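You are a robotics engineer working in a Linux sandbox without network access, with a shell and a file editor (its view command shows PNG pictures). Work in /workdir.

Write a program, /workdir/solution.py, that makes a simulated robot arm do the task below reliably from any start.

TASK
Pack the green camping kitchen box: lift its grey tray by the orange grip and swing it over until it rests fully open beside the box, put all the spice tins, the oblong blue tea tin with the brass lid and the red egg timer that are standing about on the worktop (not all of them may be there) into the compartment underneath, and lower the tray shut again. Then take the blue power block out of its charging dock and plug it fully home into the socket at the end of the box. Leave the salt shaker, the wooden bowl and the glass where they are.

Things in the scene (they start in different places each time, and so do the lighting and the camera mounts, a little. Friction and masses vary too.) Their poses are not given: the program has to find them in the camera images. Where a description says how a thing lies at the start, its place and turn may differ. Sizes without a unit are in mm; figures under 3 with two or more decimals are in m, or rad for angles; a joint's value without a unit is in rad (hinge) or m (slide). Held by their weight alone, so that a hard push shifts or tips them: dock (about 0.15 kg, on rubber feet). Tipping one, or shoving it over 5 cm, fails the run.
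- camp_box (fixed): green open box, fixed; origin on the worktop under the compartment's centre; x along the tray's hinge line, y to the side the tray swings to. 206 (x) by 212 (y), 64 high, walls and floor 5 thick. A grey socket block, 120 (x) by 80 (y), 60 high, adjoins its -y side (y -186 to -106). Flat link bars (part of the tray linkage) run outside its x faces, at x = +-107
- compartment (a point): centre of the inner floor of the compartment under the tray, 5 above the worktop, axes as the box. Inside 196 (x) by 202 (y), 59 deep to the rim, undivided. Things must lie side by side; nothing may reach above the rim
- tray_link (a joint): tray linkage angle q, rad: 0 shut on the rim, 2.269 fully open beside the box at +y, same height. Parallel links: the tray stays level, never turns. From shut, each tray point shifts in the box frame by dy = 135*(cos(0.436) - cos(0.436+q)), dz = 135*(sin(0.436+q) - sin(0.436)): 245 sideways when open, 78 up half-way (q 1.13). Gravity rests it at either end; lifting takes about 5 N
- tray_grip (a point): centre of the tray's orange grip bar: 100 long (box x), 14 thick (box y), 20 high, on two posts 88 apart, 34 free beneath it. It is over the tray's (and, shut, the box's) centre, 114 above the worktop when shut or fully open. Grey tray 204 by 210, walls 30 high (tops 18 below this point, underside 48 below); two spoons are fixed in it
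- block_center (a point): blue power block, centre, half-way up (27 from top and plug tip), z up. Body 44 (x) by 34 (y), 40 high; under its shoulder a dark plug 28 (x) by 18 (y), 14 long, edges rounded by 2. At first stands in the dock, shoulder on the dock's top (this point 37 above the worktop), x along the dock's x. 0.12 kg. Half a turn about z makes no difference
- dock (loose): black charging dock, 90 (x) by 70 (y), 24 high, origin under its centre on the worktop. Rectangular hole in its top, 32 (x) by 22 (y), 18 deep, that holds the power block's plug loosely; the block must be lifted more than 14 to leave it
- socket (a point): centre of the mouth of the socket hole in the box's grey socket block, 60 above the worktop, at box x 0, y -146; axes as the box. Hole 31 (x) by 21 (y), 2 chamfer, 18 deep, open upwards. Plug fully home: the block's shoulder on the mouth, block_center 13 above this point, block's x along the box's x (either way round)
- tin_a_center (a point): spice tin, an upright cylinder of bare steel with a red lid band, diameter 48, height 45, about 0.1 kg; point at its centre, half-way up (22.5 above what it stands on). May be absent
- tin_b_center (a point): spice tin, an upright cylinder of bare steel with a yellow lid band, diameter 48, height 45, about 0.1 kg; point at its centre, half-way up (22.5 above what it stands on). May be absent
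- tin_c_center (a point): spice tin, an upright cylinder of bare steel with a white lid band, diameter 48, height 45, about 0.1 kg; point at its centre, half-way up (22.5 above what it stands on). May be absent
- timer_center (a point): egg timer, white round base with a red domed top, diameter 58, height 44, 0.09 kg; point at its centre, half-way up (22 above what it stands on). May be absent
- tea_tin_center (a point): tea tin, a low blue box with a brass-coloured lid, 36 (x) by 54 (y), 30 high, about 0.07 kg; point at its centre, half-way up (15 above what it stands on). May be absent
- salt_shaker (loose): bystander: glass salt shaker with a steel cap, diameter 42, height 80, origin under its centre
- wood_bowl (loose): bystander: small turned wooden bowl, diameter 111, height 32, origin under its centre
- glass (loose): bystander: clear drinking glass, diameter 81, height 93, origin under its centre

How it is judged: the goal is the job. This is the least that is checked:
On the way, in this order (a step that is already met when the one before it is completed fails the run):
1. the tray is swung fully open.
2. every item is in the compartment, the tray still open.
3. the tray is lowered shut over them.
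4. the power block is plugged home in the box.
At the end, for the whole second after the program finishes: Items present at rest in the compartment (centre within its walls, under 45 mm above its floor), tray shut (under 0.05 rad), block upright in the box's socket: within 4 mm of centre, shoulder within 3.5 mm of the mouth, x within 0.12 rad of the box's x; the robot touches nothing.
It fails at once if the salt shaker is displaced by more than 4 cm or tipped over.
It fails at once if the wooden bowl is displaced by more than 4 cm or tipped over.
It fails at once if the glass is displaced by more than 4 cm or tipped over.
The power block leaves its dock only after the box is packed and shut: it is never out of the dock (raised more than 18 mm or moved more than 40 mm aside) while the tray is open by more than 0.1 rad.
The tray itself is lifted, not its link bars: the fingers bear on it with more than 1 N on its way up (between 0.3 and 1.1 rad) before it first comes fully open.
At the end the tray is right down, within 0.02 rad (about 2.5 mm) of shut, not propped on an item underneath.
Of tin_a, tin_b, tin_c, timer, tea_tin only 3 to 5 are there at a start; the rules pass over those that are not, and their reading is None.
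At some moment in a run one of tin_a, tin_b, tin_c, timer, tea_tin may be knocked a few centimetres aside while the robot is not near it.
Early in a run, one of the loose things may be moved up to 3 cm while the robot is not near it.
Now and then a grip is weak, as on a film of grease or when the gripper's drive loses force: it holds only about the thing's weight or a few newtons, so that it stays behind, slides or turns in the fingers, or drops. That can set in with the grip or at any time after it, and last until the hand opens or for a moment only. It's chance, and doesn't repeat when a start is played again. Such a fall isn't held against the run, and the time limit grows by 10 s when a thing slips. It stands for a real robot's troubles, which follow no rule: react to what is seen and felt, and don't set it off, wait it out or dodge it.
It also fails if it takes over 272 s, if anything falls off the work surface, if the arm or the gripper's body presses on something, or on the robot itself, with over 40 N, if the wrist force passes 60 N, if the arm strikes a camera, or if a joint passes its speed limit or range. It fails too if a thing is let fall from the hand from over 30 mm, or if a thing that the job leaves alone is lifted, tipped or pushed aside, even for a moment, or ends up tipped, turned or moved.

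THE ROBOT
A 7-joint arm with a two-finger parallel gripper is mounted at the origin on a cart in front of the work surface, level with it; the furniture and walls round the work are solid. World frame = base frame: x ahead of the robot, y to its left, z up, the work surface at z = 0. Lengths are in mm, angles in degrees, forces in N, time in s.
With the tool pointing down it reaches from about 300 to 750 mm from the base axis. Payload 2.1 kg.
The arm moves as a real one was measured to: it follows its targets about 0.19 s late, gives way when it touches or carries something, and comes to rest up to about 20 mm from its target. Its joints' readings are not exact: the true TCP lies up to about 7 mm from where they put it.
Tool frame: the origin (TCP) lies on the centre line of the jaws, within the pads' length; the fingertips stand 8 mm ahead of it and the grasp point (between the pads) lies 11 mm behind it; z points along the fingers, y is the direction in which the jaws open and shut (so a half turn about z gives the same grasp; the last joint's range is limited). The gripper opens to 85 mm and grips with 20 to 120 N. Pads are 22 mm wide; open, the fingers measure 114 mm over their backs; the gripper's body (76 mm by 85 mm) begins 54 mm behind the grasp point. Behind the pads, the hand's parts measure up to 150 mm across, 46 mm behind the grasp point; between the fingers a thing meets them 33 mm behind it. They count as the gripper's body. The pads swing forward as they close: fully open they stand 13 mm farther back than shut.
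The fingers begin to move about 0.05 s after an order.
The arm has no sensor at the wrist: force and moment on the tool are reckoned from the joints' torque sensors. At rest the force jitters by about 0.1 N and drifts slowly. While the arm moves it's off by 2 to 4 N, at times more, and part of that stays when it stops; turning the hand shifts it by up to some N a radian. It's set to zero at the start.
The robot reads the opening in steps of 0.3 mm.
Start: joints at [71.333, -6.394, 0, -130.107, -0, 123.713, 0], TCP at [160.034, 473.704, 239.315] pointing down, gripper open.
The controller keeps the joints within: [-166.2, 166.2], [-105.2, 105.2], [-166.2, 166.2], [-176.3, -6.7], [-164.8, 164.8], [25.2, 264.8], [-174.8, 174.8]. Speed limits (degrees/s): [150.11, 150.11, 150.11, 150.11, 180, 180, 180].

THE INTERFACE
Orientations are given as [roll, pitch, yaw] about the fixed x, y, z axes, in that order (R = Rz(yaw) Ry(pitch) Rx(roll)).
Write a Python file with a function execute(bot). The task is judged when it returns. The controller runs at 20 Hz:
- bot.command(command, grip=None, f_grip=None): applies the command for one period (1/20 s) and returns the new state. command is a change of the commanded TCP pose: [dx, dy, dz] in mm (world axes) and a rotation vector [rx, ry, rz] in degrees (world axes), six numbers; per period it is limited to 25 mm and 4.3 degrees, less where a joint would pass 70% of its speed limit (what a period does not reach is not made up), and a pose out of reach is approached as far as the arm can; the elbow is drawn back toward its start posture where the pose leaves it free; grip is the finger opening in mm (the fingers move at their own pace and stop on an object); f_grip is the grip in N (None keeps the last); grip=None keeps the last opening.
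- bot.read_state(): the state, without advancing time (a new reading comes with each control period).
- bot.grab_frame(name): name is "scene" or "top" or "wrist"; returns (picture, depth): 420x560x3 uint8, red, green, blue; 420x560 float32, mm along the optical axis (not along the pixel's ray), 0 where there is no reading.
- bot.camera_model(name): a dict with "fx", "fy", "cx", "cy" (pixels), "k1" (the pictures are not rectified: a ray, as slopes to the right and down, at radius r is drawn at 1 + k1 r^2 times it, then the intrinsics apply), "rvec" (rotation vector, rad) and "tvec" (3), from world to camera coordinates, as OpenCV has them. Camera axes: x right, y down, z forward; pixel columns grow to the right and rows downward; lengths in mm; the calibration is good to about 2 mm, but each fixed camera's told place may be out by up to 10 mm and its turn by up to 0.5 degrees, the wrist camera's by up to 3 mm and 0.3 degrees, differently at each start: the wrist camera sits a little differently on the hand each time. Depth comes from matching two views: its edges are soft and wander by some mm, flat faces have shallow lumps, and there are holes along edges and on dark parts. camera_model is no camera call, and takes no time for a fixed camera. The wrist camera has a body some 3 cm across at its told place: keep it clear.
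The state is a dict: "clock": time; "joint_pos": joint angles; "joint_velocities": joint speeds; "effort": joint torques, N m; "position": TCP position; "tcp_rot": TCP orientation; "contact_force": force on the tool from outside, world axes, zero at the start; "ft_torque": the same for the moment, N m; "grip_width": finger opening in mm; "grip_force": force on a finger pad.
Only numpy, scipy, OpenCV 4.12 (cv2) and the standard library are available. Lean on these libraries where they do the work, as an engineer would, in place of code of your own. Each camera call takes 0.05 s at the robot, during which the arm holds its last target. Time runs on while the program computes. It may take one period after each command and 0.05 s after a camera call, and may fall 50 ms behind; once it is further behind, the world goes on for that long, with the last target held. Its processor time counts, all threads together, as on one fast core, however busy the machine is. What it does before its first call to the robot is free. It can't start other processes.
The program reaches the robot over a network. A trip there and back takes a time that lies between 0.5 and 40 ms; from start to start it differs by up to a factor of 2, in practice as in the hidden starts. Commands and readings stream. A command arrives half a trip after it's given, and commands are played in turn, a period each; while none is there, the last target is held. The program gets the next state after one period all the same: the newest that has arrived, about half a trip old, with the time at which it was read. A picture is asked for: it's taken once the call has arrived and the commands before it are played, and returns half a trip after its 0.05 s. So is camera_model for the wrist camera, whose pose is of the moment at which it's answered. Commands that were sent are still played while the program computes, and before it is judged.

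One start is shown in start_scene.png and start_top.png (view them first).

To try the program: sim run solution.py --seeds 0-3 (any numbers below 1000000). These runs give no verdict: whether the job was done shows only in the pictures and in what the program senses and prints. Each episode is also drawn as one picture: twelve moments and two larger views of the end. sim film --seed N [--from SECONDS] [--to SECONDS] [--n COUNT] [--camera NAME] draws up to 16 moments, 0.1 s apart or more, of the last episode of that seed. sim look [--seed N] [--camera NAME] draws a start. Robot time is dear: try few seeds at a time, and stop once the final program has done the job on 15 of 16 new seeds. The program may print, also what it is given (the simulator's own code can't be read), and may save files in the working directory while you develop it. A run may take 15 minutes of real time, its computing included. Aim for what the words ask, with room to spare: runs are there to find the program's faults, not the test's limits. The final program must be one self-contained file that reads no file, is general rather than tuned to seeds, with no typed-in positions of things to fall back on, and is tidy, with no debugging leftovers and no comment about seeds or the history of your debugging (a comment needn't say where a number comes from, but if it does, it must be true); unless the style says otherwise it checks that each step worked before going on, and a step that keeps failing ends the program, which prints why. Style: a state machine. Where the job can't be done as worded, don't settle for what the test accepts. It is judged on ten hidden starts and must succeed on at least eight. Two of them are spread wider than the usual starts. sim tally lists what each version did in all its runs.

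```bash
cd /workdir; ls -la; sim --help; nproc; python3 -V
```

View /workdir/start_scene.png

View /workdir/start_top.png

```text
total 668
drwxr-xr-x  3 agent agent   4096 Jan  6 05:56 .
drwxr-xr-x 23 root  root    4096 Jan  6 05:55 ..
drwxr-xr-x  2 agent agent   4096 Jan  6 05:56 pics
-rw-r--r--  1 agent agent 375736 Jan  1  1970 start_scene.png
-rw-r--r--  1 agent agent 293303 Jan  1  1970 start_top.png
usage: sim [-h] {run,look,film,tally} ...

positional arguments:
  {run,look,film,tally}

options:
  -h, --help            show this help message and exit
4
Python 3.13.15
```

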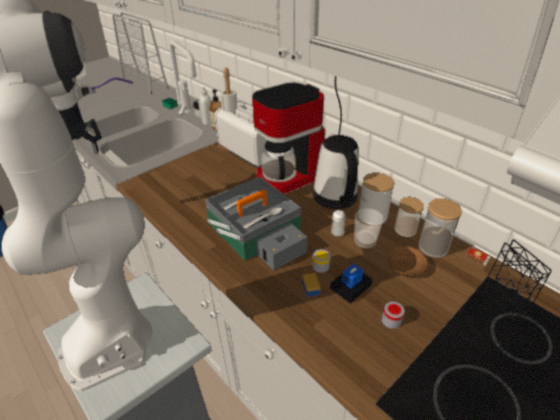

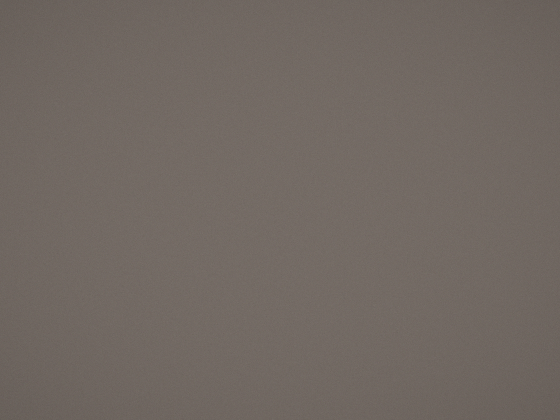

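```bash
cd /workdir; sim run --help; sim look --help; sim film --help; for s in 1 2 3; do sim look --seed $s; done; ls pics
```

```text
usage: sim run [-h] [--seeds SEEDS] [--film] program

positional arguments:
  program

options:
  -h, --help     show this help message and exit
  --seeds SEEDS
  --film
usage: sim look [-h] [--seed SEED] [--camera CAMERA]

options:
  -h, --help       show this help message and exit
  --seed SEED
  --camera CAMERA
usage: sim film [-h] [--seed SEED] [--from START] [--to STOP] [--n N]
                [--camera CAMERA]

options:
  -h, --help       show this help message and exit
  --seed SEED
  --from START
  --to STOP
  --n N
  --camera CAMERA
picture: /workdir/pics/look_1.png
picture: /workdir/pics/look_2.png
picture: /workdir/pics/look_3.png
look_1.png
look_2.png
look_3.png
```

View /workdir/pics/look_1.png

View /workdir/pics/look_2.png

View /workdir/pics/look_3.png

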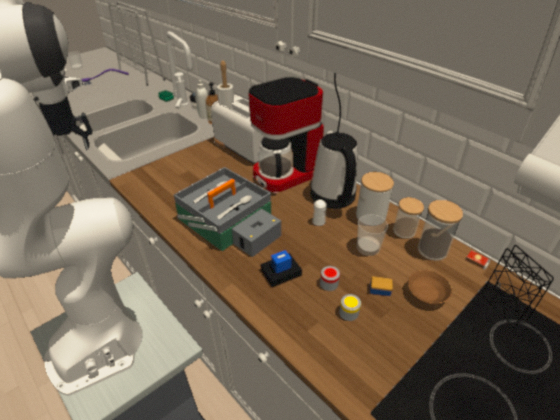

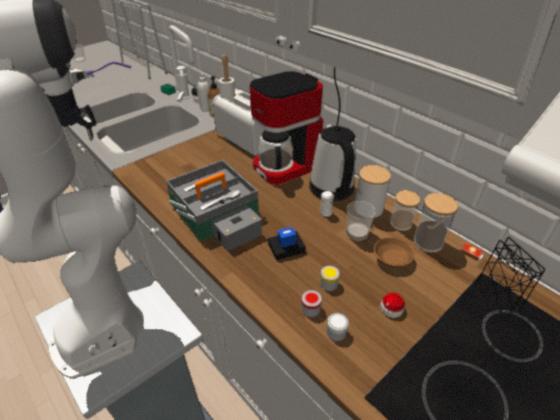

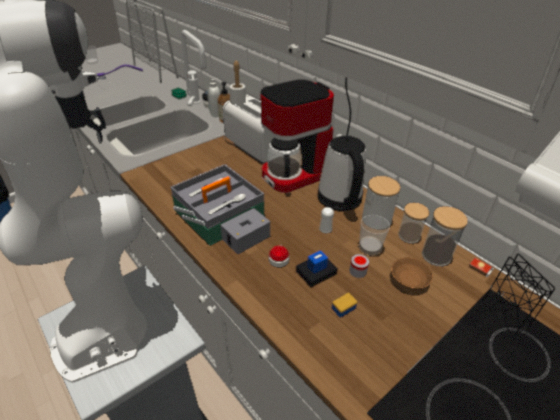

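```bash
cd /workdir; mkdir -p d; cat > p0.py <<'E'
import pickle,time,numpy as np
def execute(bot):
    o={'s':bot.read_state()}
    for n in('scene','top','wrist'):
        o[n]=(bot.grab_frame(n),bot.camera_model(n))
        print(n,o[n][1])
    print(o['s'])
    pickle.dump(o,open('d/p0_%d.pkl'%(time.time()*1000%1e9),'wb'))
E
sim run p0.py --seeds 0-1; ls d pics
```

```text
seed 0: ran (1.58 s)
  peaks (forces smoothed over 0.04 s; joint_speed as a share of its limit): {'wrist_N': 0.03, 'joint_speed': 0.0}
  printed:
    scene {'fx': 397.9893984973848, 'fy': 397.9893984973848, 'cx': 280.0458307621785, 'cy': 212.5696794894237, 'k1': -0.09603882216573187, 'rvec': array([ 2.13082717, -0.84898367,  0.3584867 ]), 'tvec': array([-383.81020212,  287.09138315,  934.23064336])}
    top {'fx': 569.8593267858562, 'fy': 569.8593267858562, 'cx': 292.6852426245295, 'cy': 208.04026785072665, 'k1': 0.028178320341195166, 'rvec': array([ 1.80652654, -1.87232435,  0.65615234]), 'tvec': array([  16.38796601,  473.076572  , 1743.3897394 ])}
    wrist {'fx': 396.7557932695903, 'fy': 396.7557932695903, 'cx': 273.84099060010203, 'cy': 210.6931164916968, 'k1': -0.07078142572421713, 'rvec': array([-0.49618038, -3.02185421, -0.44061109]), 'tvec': array([ -15.72559223, -511.58558704,  235.35138333])}
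    {'clock': 0.0, 'joint_pos': array([ 7.13331322e+01, -6.12943387e+00,  1.92635611e-04, -1.30354323e+02,
           -5.11243957e-06,  1.23681271e+02,  1.92489903e-04]), 'joint_velocities': array([-0.07207132, -0.02788632, -0.05866712, -0.02396093,  0.03580048,
            0.10023203, -0.00065464]), 'effort': array([-1.94611614e-02, -2.79096489e+01, -1.06649213e-01,  2.39183471e+01,
            6.61576504e-01,  2.71417892e+00,  4.75245883e-04]), 'position': array([159.26475253, 471.42996598, 235.01579829]), 'tcp_rot': array([179.99997338,   0.54361786,  71.33313387]), 'contact_force': array([0., 0., 0.]), 'ft_torque': array([-0.00204012, -0.00131962, -0.00306866]), 'grip_force': 0.0, 'grip_width': 85.544}
seed 1: ran (1.57 s)
  peaks (forces smoothed over 0.04 s; joint_speed as a share of its limit): {'wrist_N': 0.03, 'joint_speed': 0.0}
  printed:
    scene {'fx': 397.9893984973848, 'fy': 397.9893984973848, 'cx': 280.0458307621785, 'cy': 212.5696794894237, 'k1': -0.09603882216573187, 'rvec': array([ 2.13602795, -0.82540171,  0.38436286]), 'tvec': array([-399.84169816,  300.24785365,  907.22814953])}
    top {'fx': 569.8593267858562, 'fy': 569.8593267858562, 'cx': 292.6852426245295, 'cy': 208.04026785072665, 'k1': 0.028178320341195166, 'rvec': array([ 1.78104036, -1.90464789,  0.63168946]), 'tvec': array([  25.03149985,  440.6996896 , 1746.38139361])}
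    wrist {'fx': 396.7557932695903, 'fy': 396.7557932695903, 'cx': 273.84099060010203, 'cy': 210.6931164916968, 'k1': -0.07078142572421713, 'rvec': array([-0.49618072, -3.02185409, -0.44061093]), 'tvec': array([ -15.72980018, -511.58620967,  235.35218699])}
    {'clock': 0.0, 'joint_pos': array([ 7.13332536e+01, -6.12932260e+00,  2.33100044e-05, -1.30354444e+02,
            2.91861301e-05,  1.23681592e+02, -4.74979803e-05]), 'joint_velocities': array([-0.0614408 , -0.0008886 ,  0.08002869,  0.03892872,  0.04492579,
            0.04505132,  0.02017249]), 'effort': array([-1.67174626e-02, -2.78892331e+01, -9.68346297e-02,  2.39426497e+01,
            6.79762573e-01,  2.72201999e+00,  1.55590539e-04]), 'position': array([159.26515363, 471.43030879, 235.01436289]), 'tcp_rot': array([-179.99997791,    0.54352884,   71.33330807]), 'contact_force': array([0., 0., 0.]), 'ft_torque': array([ 0.00302818, -0.00692834,  0.00204982]), 'grip_force': 0.0, 'grip_width': 85.544}
2 run
d:
p0_215026632.pkl
p0_215029167.pkl

pics:
look_1.png
look_2.png
look_3.png
```

```bash
cd /workdir; cat > u.py <<'E'
import pickle,glob,numpy as np,cv2
from scipy.spatial.transform import Rotation as Ro
np.set_printoptions(precision=2,suppress=True,linewidth=160)
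def cloud(d,m):
    K=np.array([[m['fx'],0,m['cx']],[0,m['fy'],m['cy']],[0,0,1]])
    uv=np.stack(np.meshgrid(np.arange(560),np.arange(420)),-1).reshape(-1,1,2).astype(np.float64)
    n=cv2.undistortPoints(uv,K,np.array([m['k1'],0,0,0])).reshape(420,560,2)
    P=np.dstack([n,np.ones((420,560))])*d[...,None]
    R=cv2.Rodrigues(np.array(m['rvec']))[0]
    return (P-m['tvec'])@R
def pose(m):
    R=cv2.Rodrigues(np.array(m['rvec']))[0]; return R.T,-R.T@m['tvec']
def ortho(views,x=(150,950),y=(-650,650),s=1.0,zmax=500):
    W=int((y[1]-y[0])*s);H=int((x[1]-x[0])*s)
    im=np.zeros((H,W,3),np.uint8);Z=np.full((H,W),-50.)
    for (c,d),m in views:
        P=cloud(d,m);k=(d>0)&(P[...,2]<zmax)&(P[...,2]>-40);P=P[k];c=c[k];o=np.argsort(P[:,2]);P=P[o];c=c[o]
        for a in(0,1,2):
          for b in (0,1,2):
            u=((y[1]-P[:,1])*s).astype(int)+a-1;v=((x[1]-P[:,0])*s).astype(int)+b-1
            k=(u>=0)&(u<W)&(v>=0)&(v<H)
            k[k]=P[k,2]>Z[v[k],u[k]]
            im[v[k],u[k]]=c[k];Z[v[k],u[k]]=P[k,2]
    return im,Z
E
cat > a.py <<'E'
from u import *
o=pickle.load(open(sorted(glob.glob('d/p0*'))[0],'rb'))
for n in('scene','top','wrist'):
    print(n,*pose(o[n][1]),sep='\n'); d=o[n][0][1]; print(np.percentile(d,[1,50,99]))
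R=Ro.from_euler('xyz',o['s']['tcp_rot'],degrees=True).as_matrix();Rc,pc=pose(o['wrist'][1])
print(R.T@Rc,R.T@(pc-o['s']['position']))
im,Z=ortho([o['scene']],zmax=900)
h=cv2.applyColorMap(np.clip((Z+20)*255/600,0,255).astype(np.uint8),cv2.COLORMAP_TURBO)
cv2.imwrite('pics/a.png',np.vstack([im[...,::-1],h]))
c,d=o['wrist'][0]
cv2.imwrite('pics/b.png',np.vstack([np.hstack([c[...,::-1],cv2.applyColorMap((d/3).clip(0,255).astype(np.uint8),cv2.COLORMAP_TURBO)]),np.hstack([o['scene'][0][0][...,::-1],cv2.applyColorMap((o['scene'][0][1]/8).clip(0,255).astype(np.uint8),cv2.COLORMAP_TURBO)])]))
P=cloud(o['scene'][0][1],o['scene'][1])
for u,v in[(330,20),(400,50),(300,5),(300,50),(480,90),(530,170),(280,100),(340,145),(377,182),(443,210),(252,203),(400,130),(200,20),(450,280),(350,340),(200,180)]: print(u,v,P[v,u])
E
python3 a.py
```

View /workdir/pics/a.png

View /workdir/pics/b.png

```text
scene
[[ 0.74 -0.43  0.52]
 [-0.67 -0.47  0.57]
 [-0.   -0.77 -0.64]]
[ -42.87 -647.42  807.52]
[   0.    978.64 2396.28]
top
[[-0.06 -0.79  0.61]
 [-1.    0.06 -0.02]
 [-0.02 -0.61 -0.79]]
[-716.93   39.41 1652.02]
[133.95 171.76 238.1 ]
wrist
[[-0.95  0.31  0.09]
 [ 0.32  0.91  0.27]
 [-0.    0.29 -0.96]]
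[120.09 405.94 371.69]
[   0.   1091.52 1510.32]
[[-0.    0.96  0.29]
 [-1.   -0.    0.  ]
 [ 0.   -0.29  0.96]] [ -75.88  -16.16 -135.96]
330 20 [639.19 -51.68 597.42]
400 50 [ 635.6  -234.87  577.31]
300 5 [625.82  26.65 617.65]
300 50 [624.86  22.32 519.21]
480 90 [ 619.33 -409.34  557.85]
530 170 [ 436.38 -562.73  555.35]
280 100 [685.4  159.68 332.28]
340 145 [776.18  -3.01 217.48]
377 182 [ 796.21 -136.44  144.38]
443 210 [ 818.07 -338.45  149.1 ]
252 203 [520.92 104.15  73.03]
400 130 [ 924.94 -104.47  255.03]
200 20 [628.62 455.01 514.2 ]
450 280 [ 758.66 -438.74   -0.69]
350 340 [ 422.24 -371.96   -3.62]
200 180 [ -42.87 -647.42  807.52]
```

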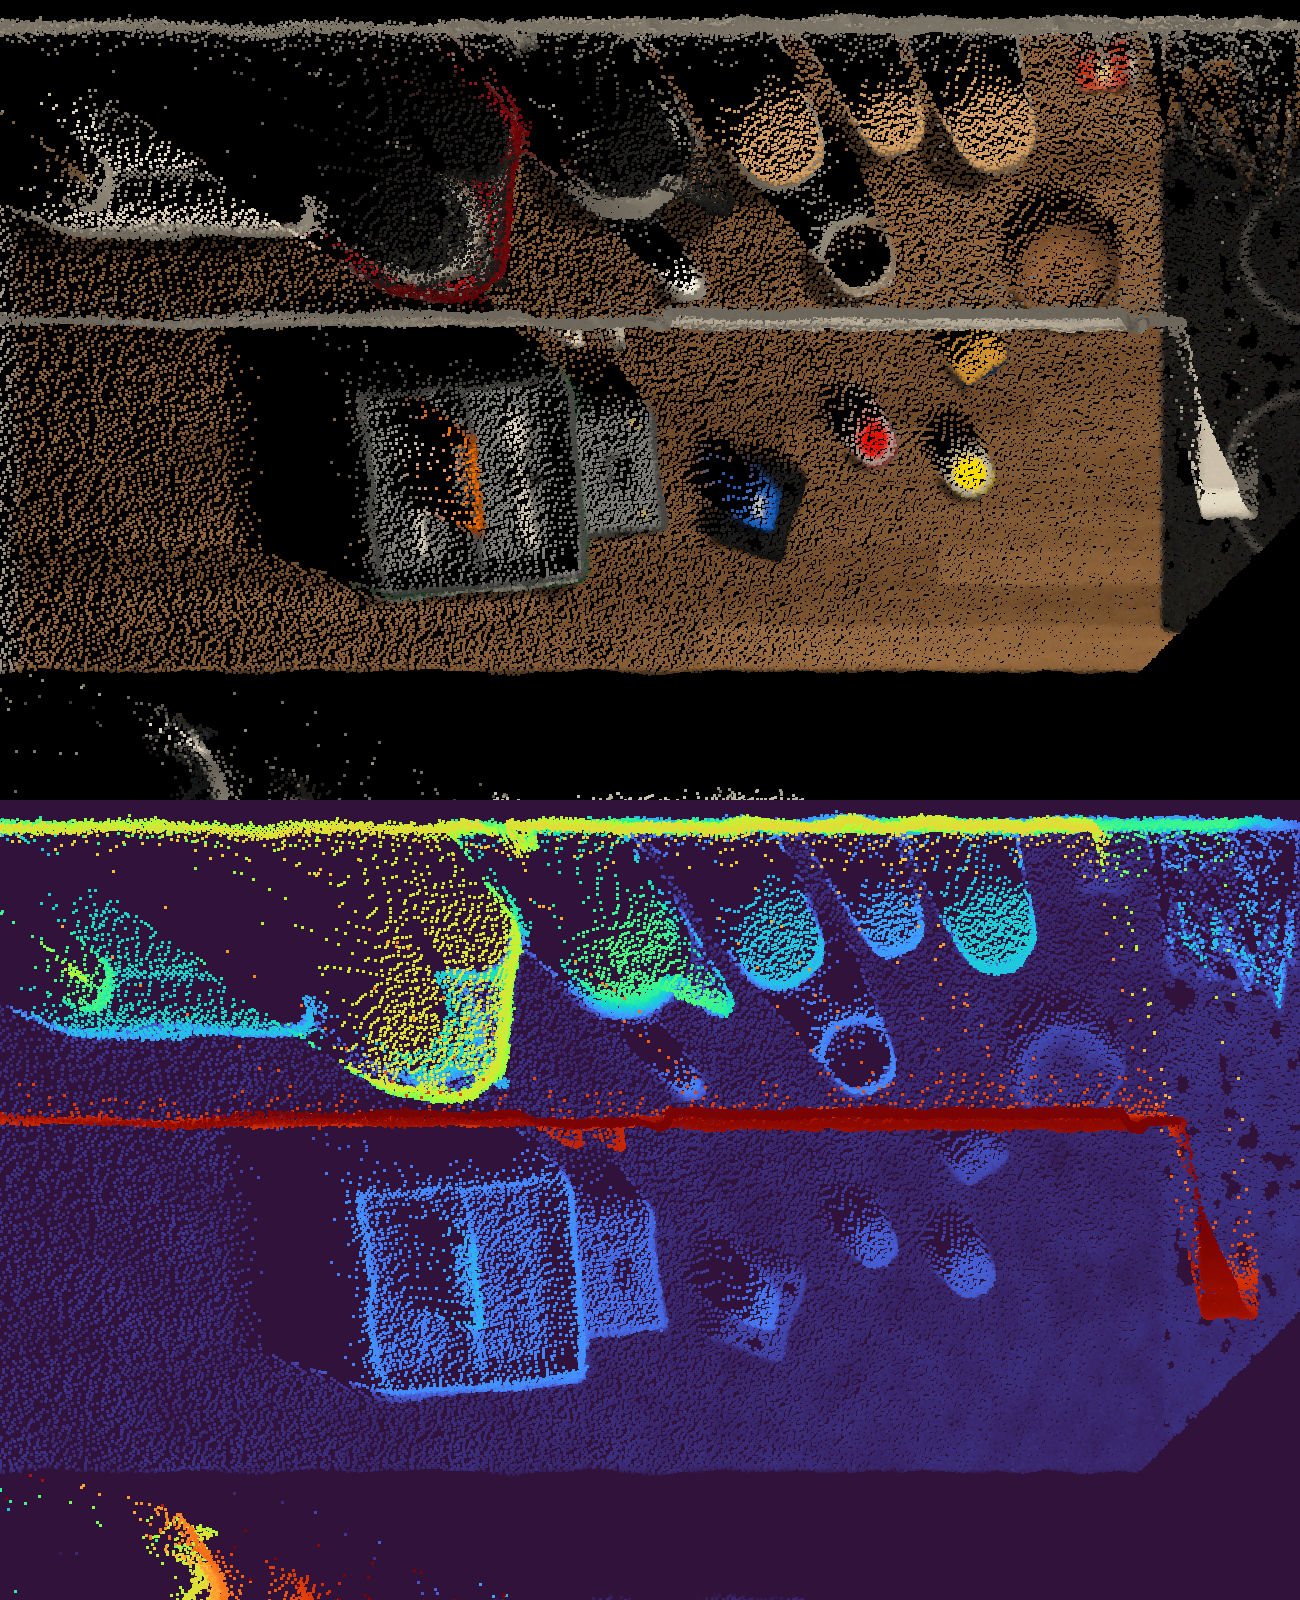

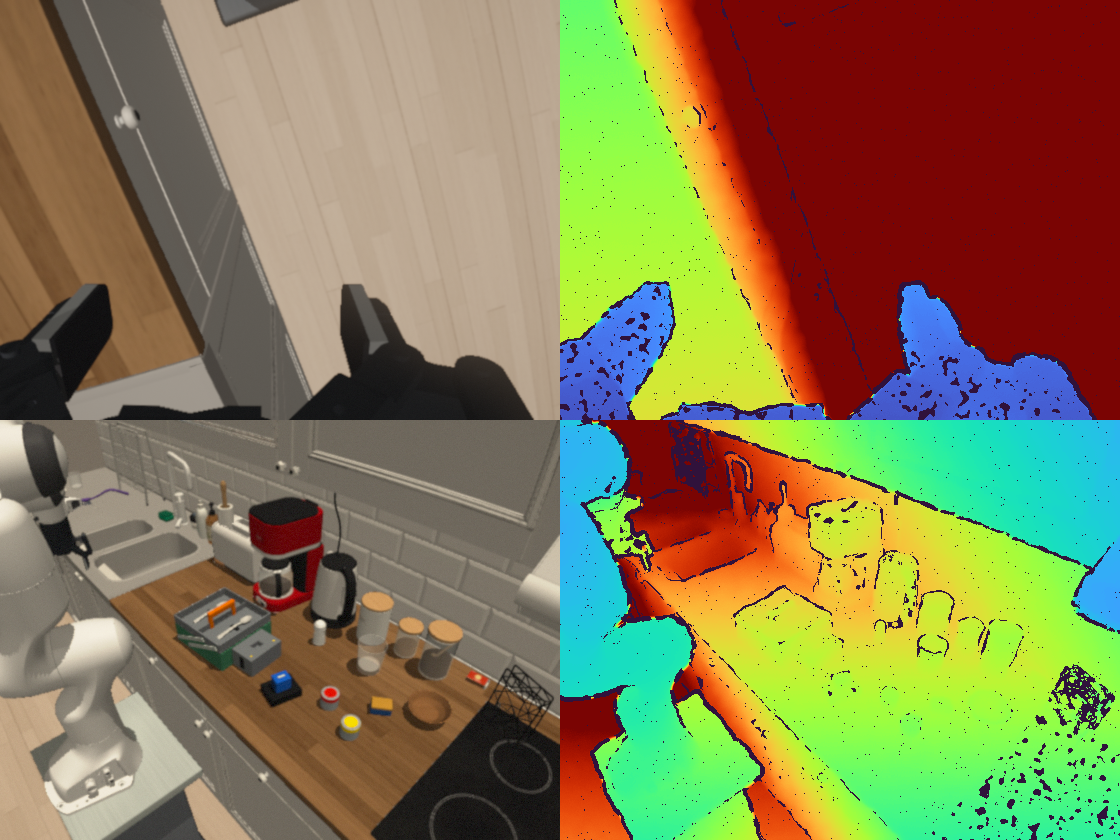

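```bash
cd /workdir; for s in $(seq 4 19); do sim look --seed $s >/dev/null; done
python3 -c "
import cv2,numpy as np
I=[cv2.imread(f'pics/look_{s}.png')[130:380,130:510] for s in range(4,20)]
cv2.imwrite('pics/a.png',np.vstack([np.hstack(I[i*4:i*4+4]) for i in range(4)]))"
cat > p1.py <<'E'
import pickle,time,numpy as np
from scipy.spatial.transform import Rotation as Ro
def execute(bot):
    s=bot.read_state();log=[];fr=[]
    C=[np.array([160.034,473.704,239.315]),Ro.from_euler('xyz',[180,0,71.333],degrees=True)]
    def step(p,R,g=None):
        s=bot.command(np.r_[p-C[0],(R*C[1].inv()).as_rotvec(degrees=True)],g);C[:]=p,R
        log.append((p,R.as_matrix(),s));return s
    def go(p,yaw,T,w=20,g=None):
        p0,R0=C;p=np.array(p,float);R=Ro.from_euler('xyz',[180,0,yaw],degrees=True);rv=(R*R0.inv()).as_rotvec();n=int(T*20)
        for i in range(1,n+1):
            a=i/n;a=a*a*(3-2*a);step(p0+a*(p-p0),Ro.from_rotvec(rv*a)*R0,g)
        for i in range(w): s=step(p,R,g)
        print(p,yaw,np.round(s['position']-p,1),np.round((Ro.from_euler('xyz',s['tcp_rot'],degrees=True)*R.inv()).as_rotvec(degrees=True),2),np.round(s['contact_force'],1),np.round(s['joint_pos']))
    def shot():
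        fr.append((bot.grab_frame('wrist'),bot.camera_model('wrist'),bot.read_state()))
    sc=(bot.grab_frame('scene'),bot.camera_model('scene'))
    go([400,300,280],20,1.5,0)
    go([470,120,280],0,1.5);shot()
    go([470,-130,280],0,1.5);shot()
    go([460,-340,280],0,1.5);shot()
    go([460,-250,150],0,1.5);shot()
    for d in(2,4,6,8,6,4,2,0):go([460+d,-250+d,150],0,.05,10)
    go([460,-250,150],-90,2,20,40);shot()
    go([460,-20,170],0,2,20,0);shot()
    pickle.dump((log,fr,sc),open('d/p1.pkl','wb'))
E
sim run p1.py --seeds 2
```

View /workdir/pics/a.png

```text
seed 2: stopped at 1.59 s: the program stopped with an error, or used up its computing time (1.59 s)
  peaks (forces smoothed over 0.04 s; joint_speed as a share of its limit): {'wrist_N': 1.07, 'joint_speed': 0.15}
  printed:
    Traceback (most recent call last):
      File "/workdir/p1.py", line 18, in execute
        go([400,300,280],20,1.5,0)
        ~~^^^^^^^^^^^^^^^^^^^^^^^^
      File "/workdir/p1.py", line 14, in go
        print(p,yaw,np.round(s['position']-p,1),np.round((Ro.from_euler('xyz',s['tcp_rot'],degrees=True)*R.inv()).as_rotvec(degrees=True),2),np.round(s['contact_force'],1),np.round(s['joint_pos']))
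                             ^
    UnboundLocalError: cannot access local variable 's' where it is not associated with a value
seed 2 drawn, picture: /workdir/pics/film_3_2.png
1 run
```

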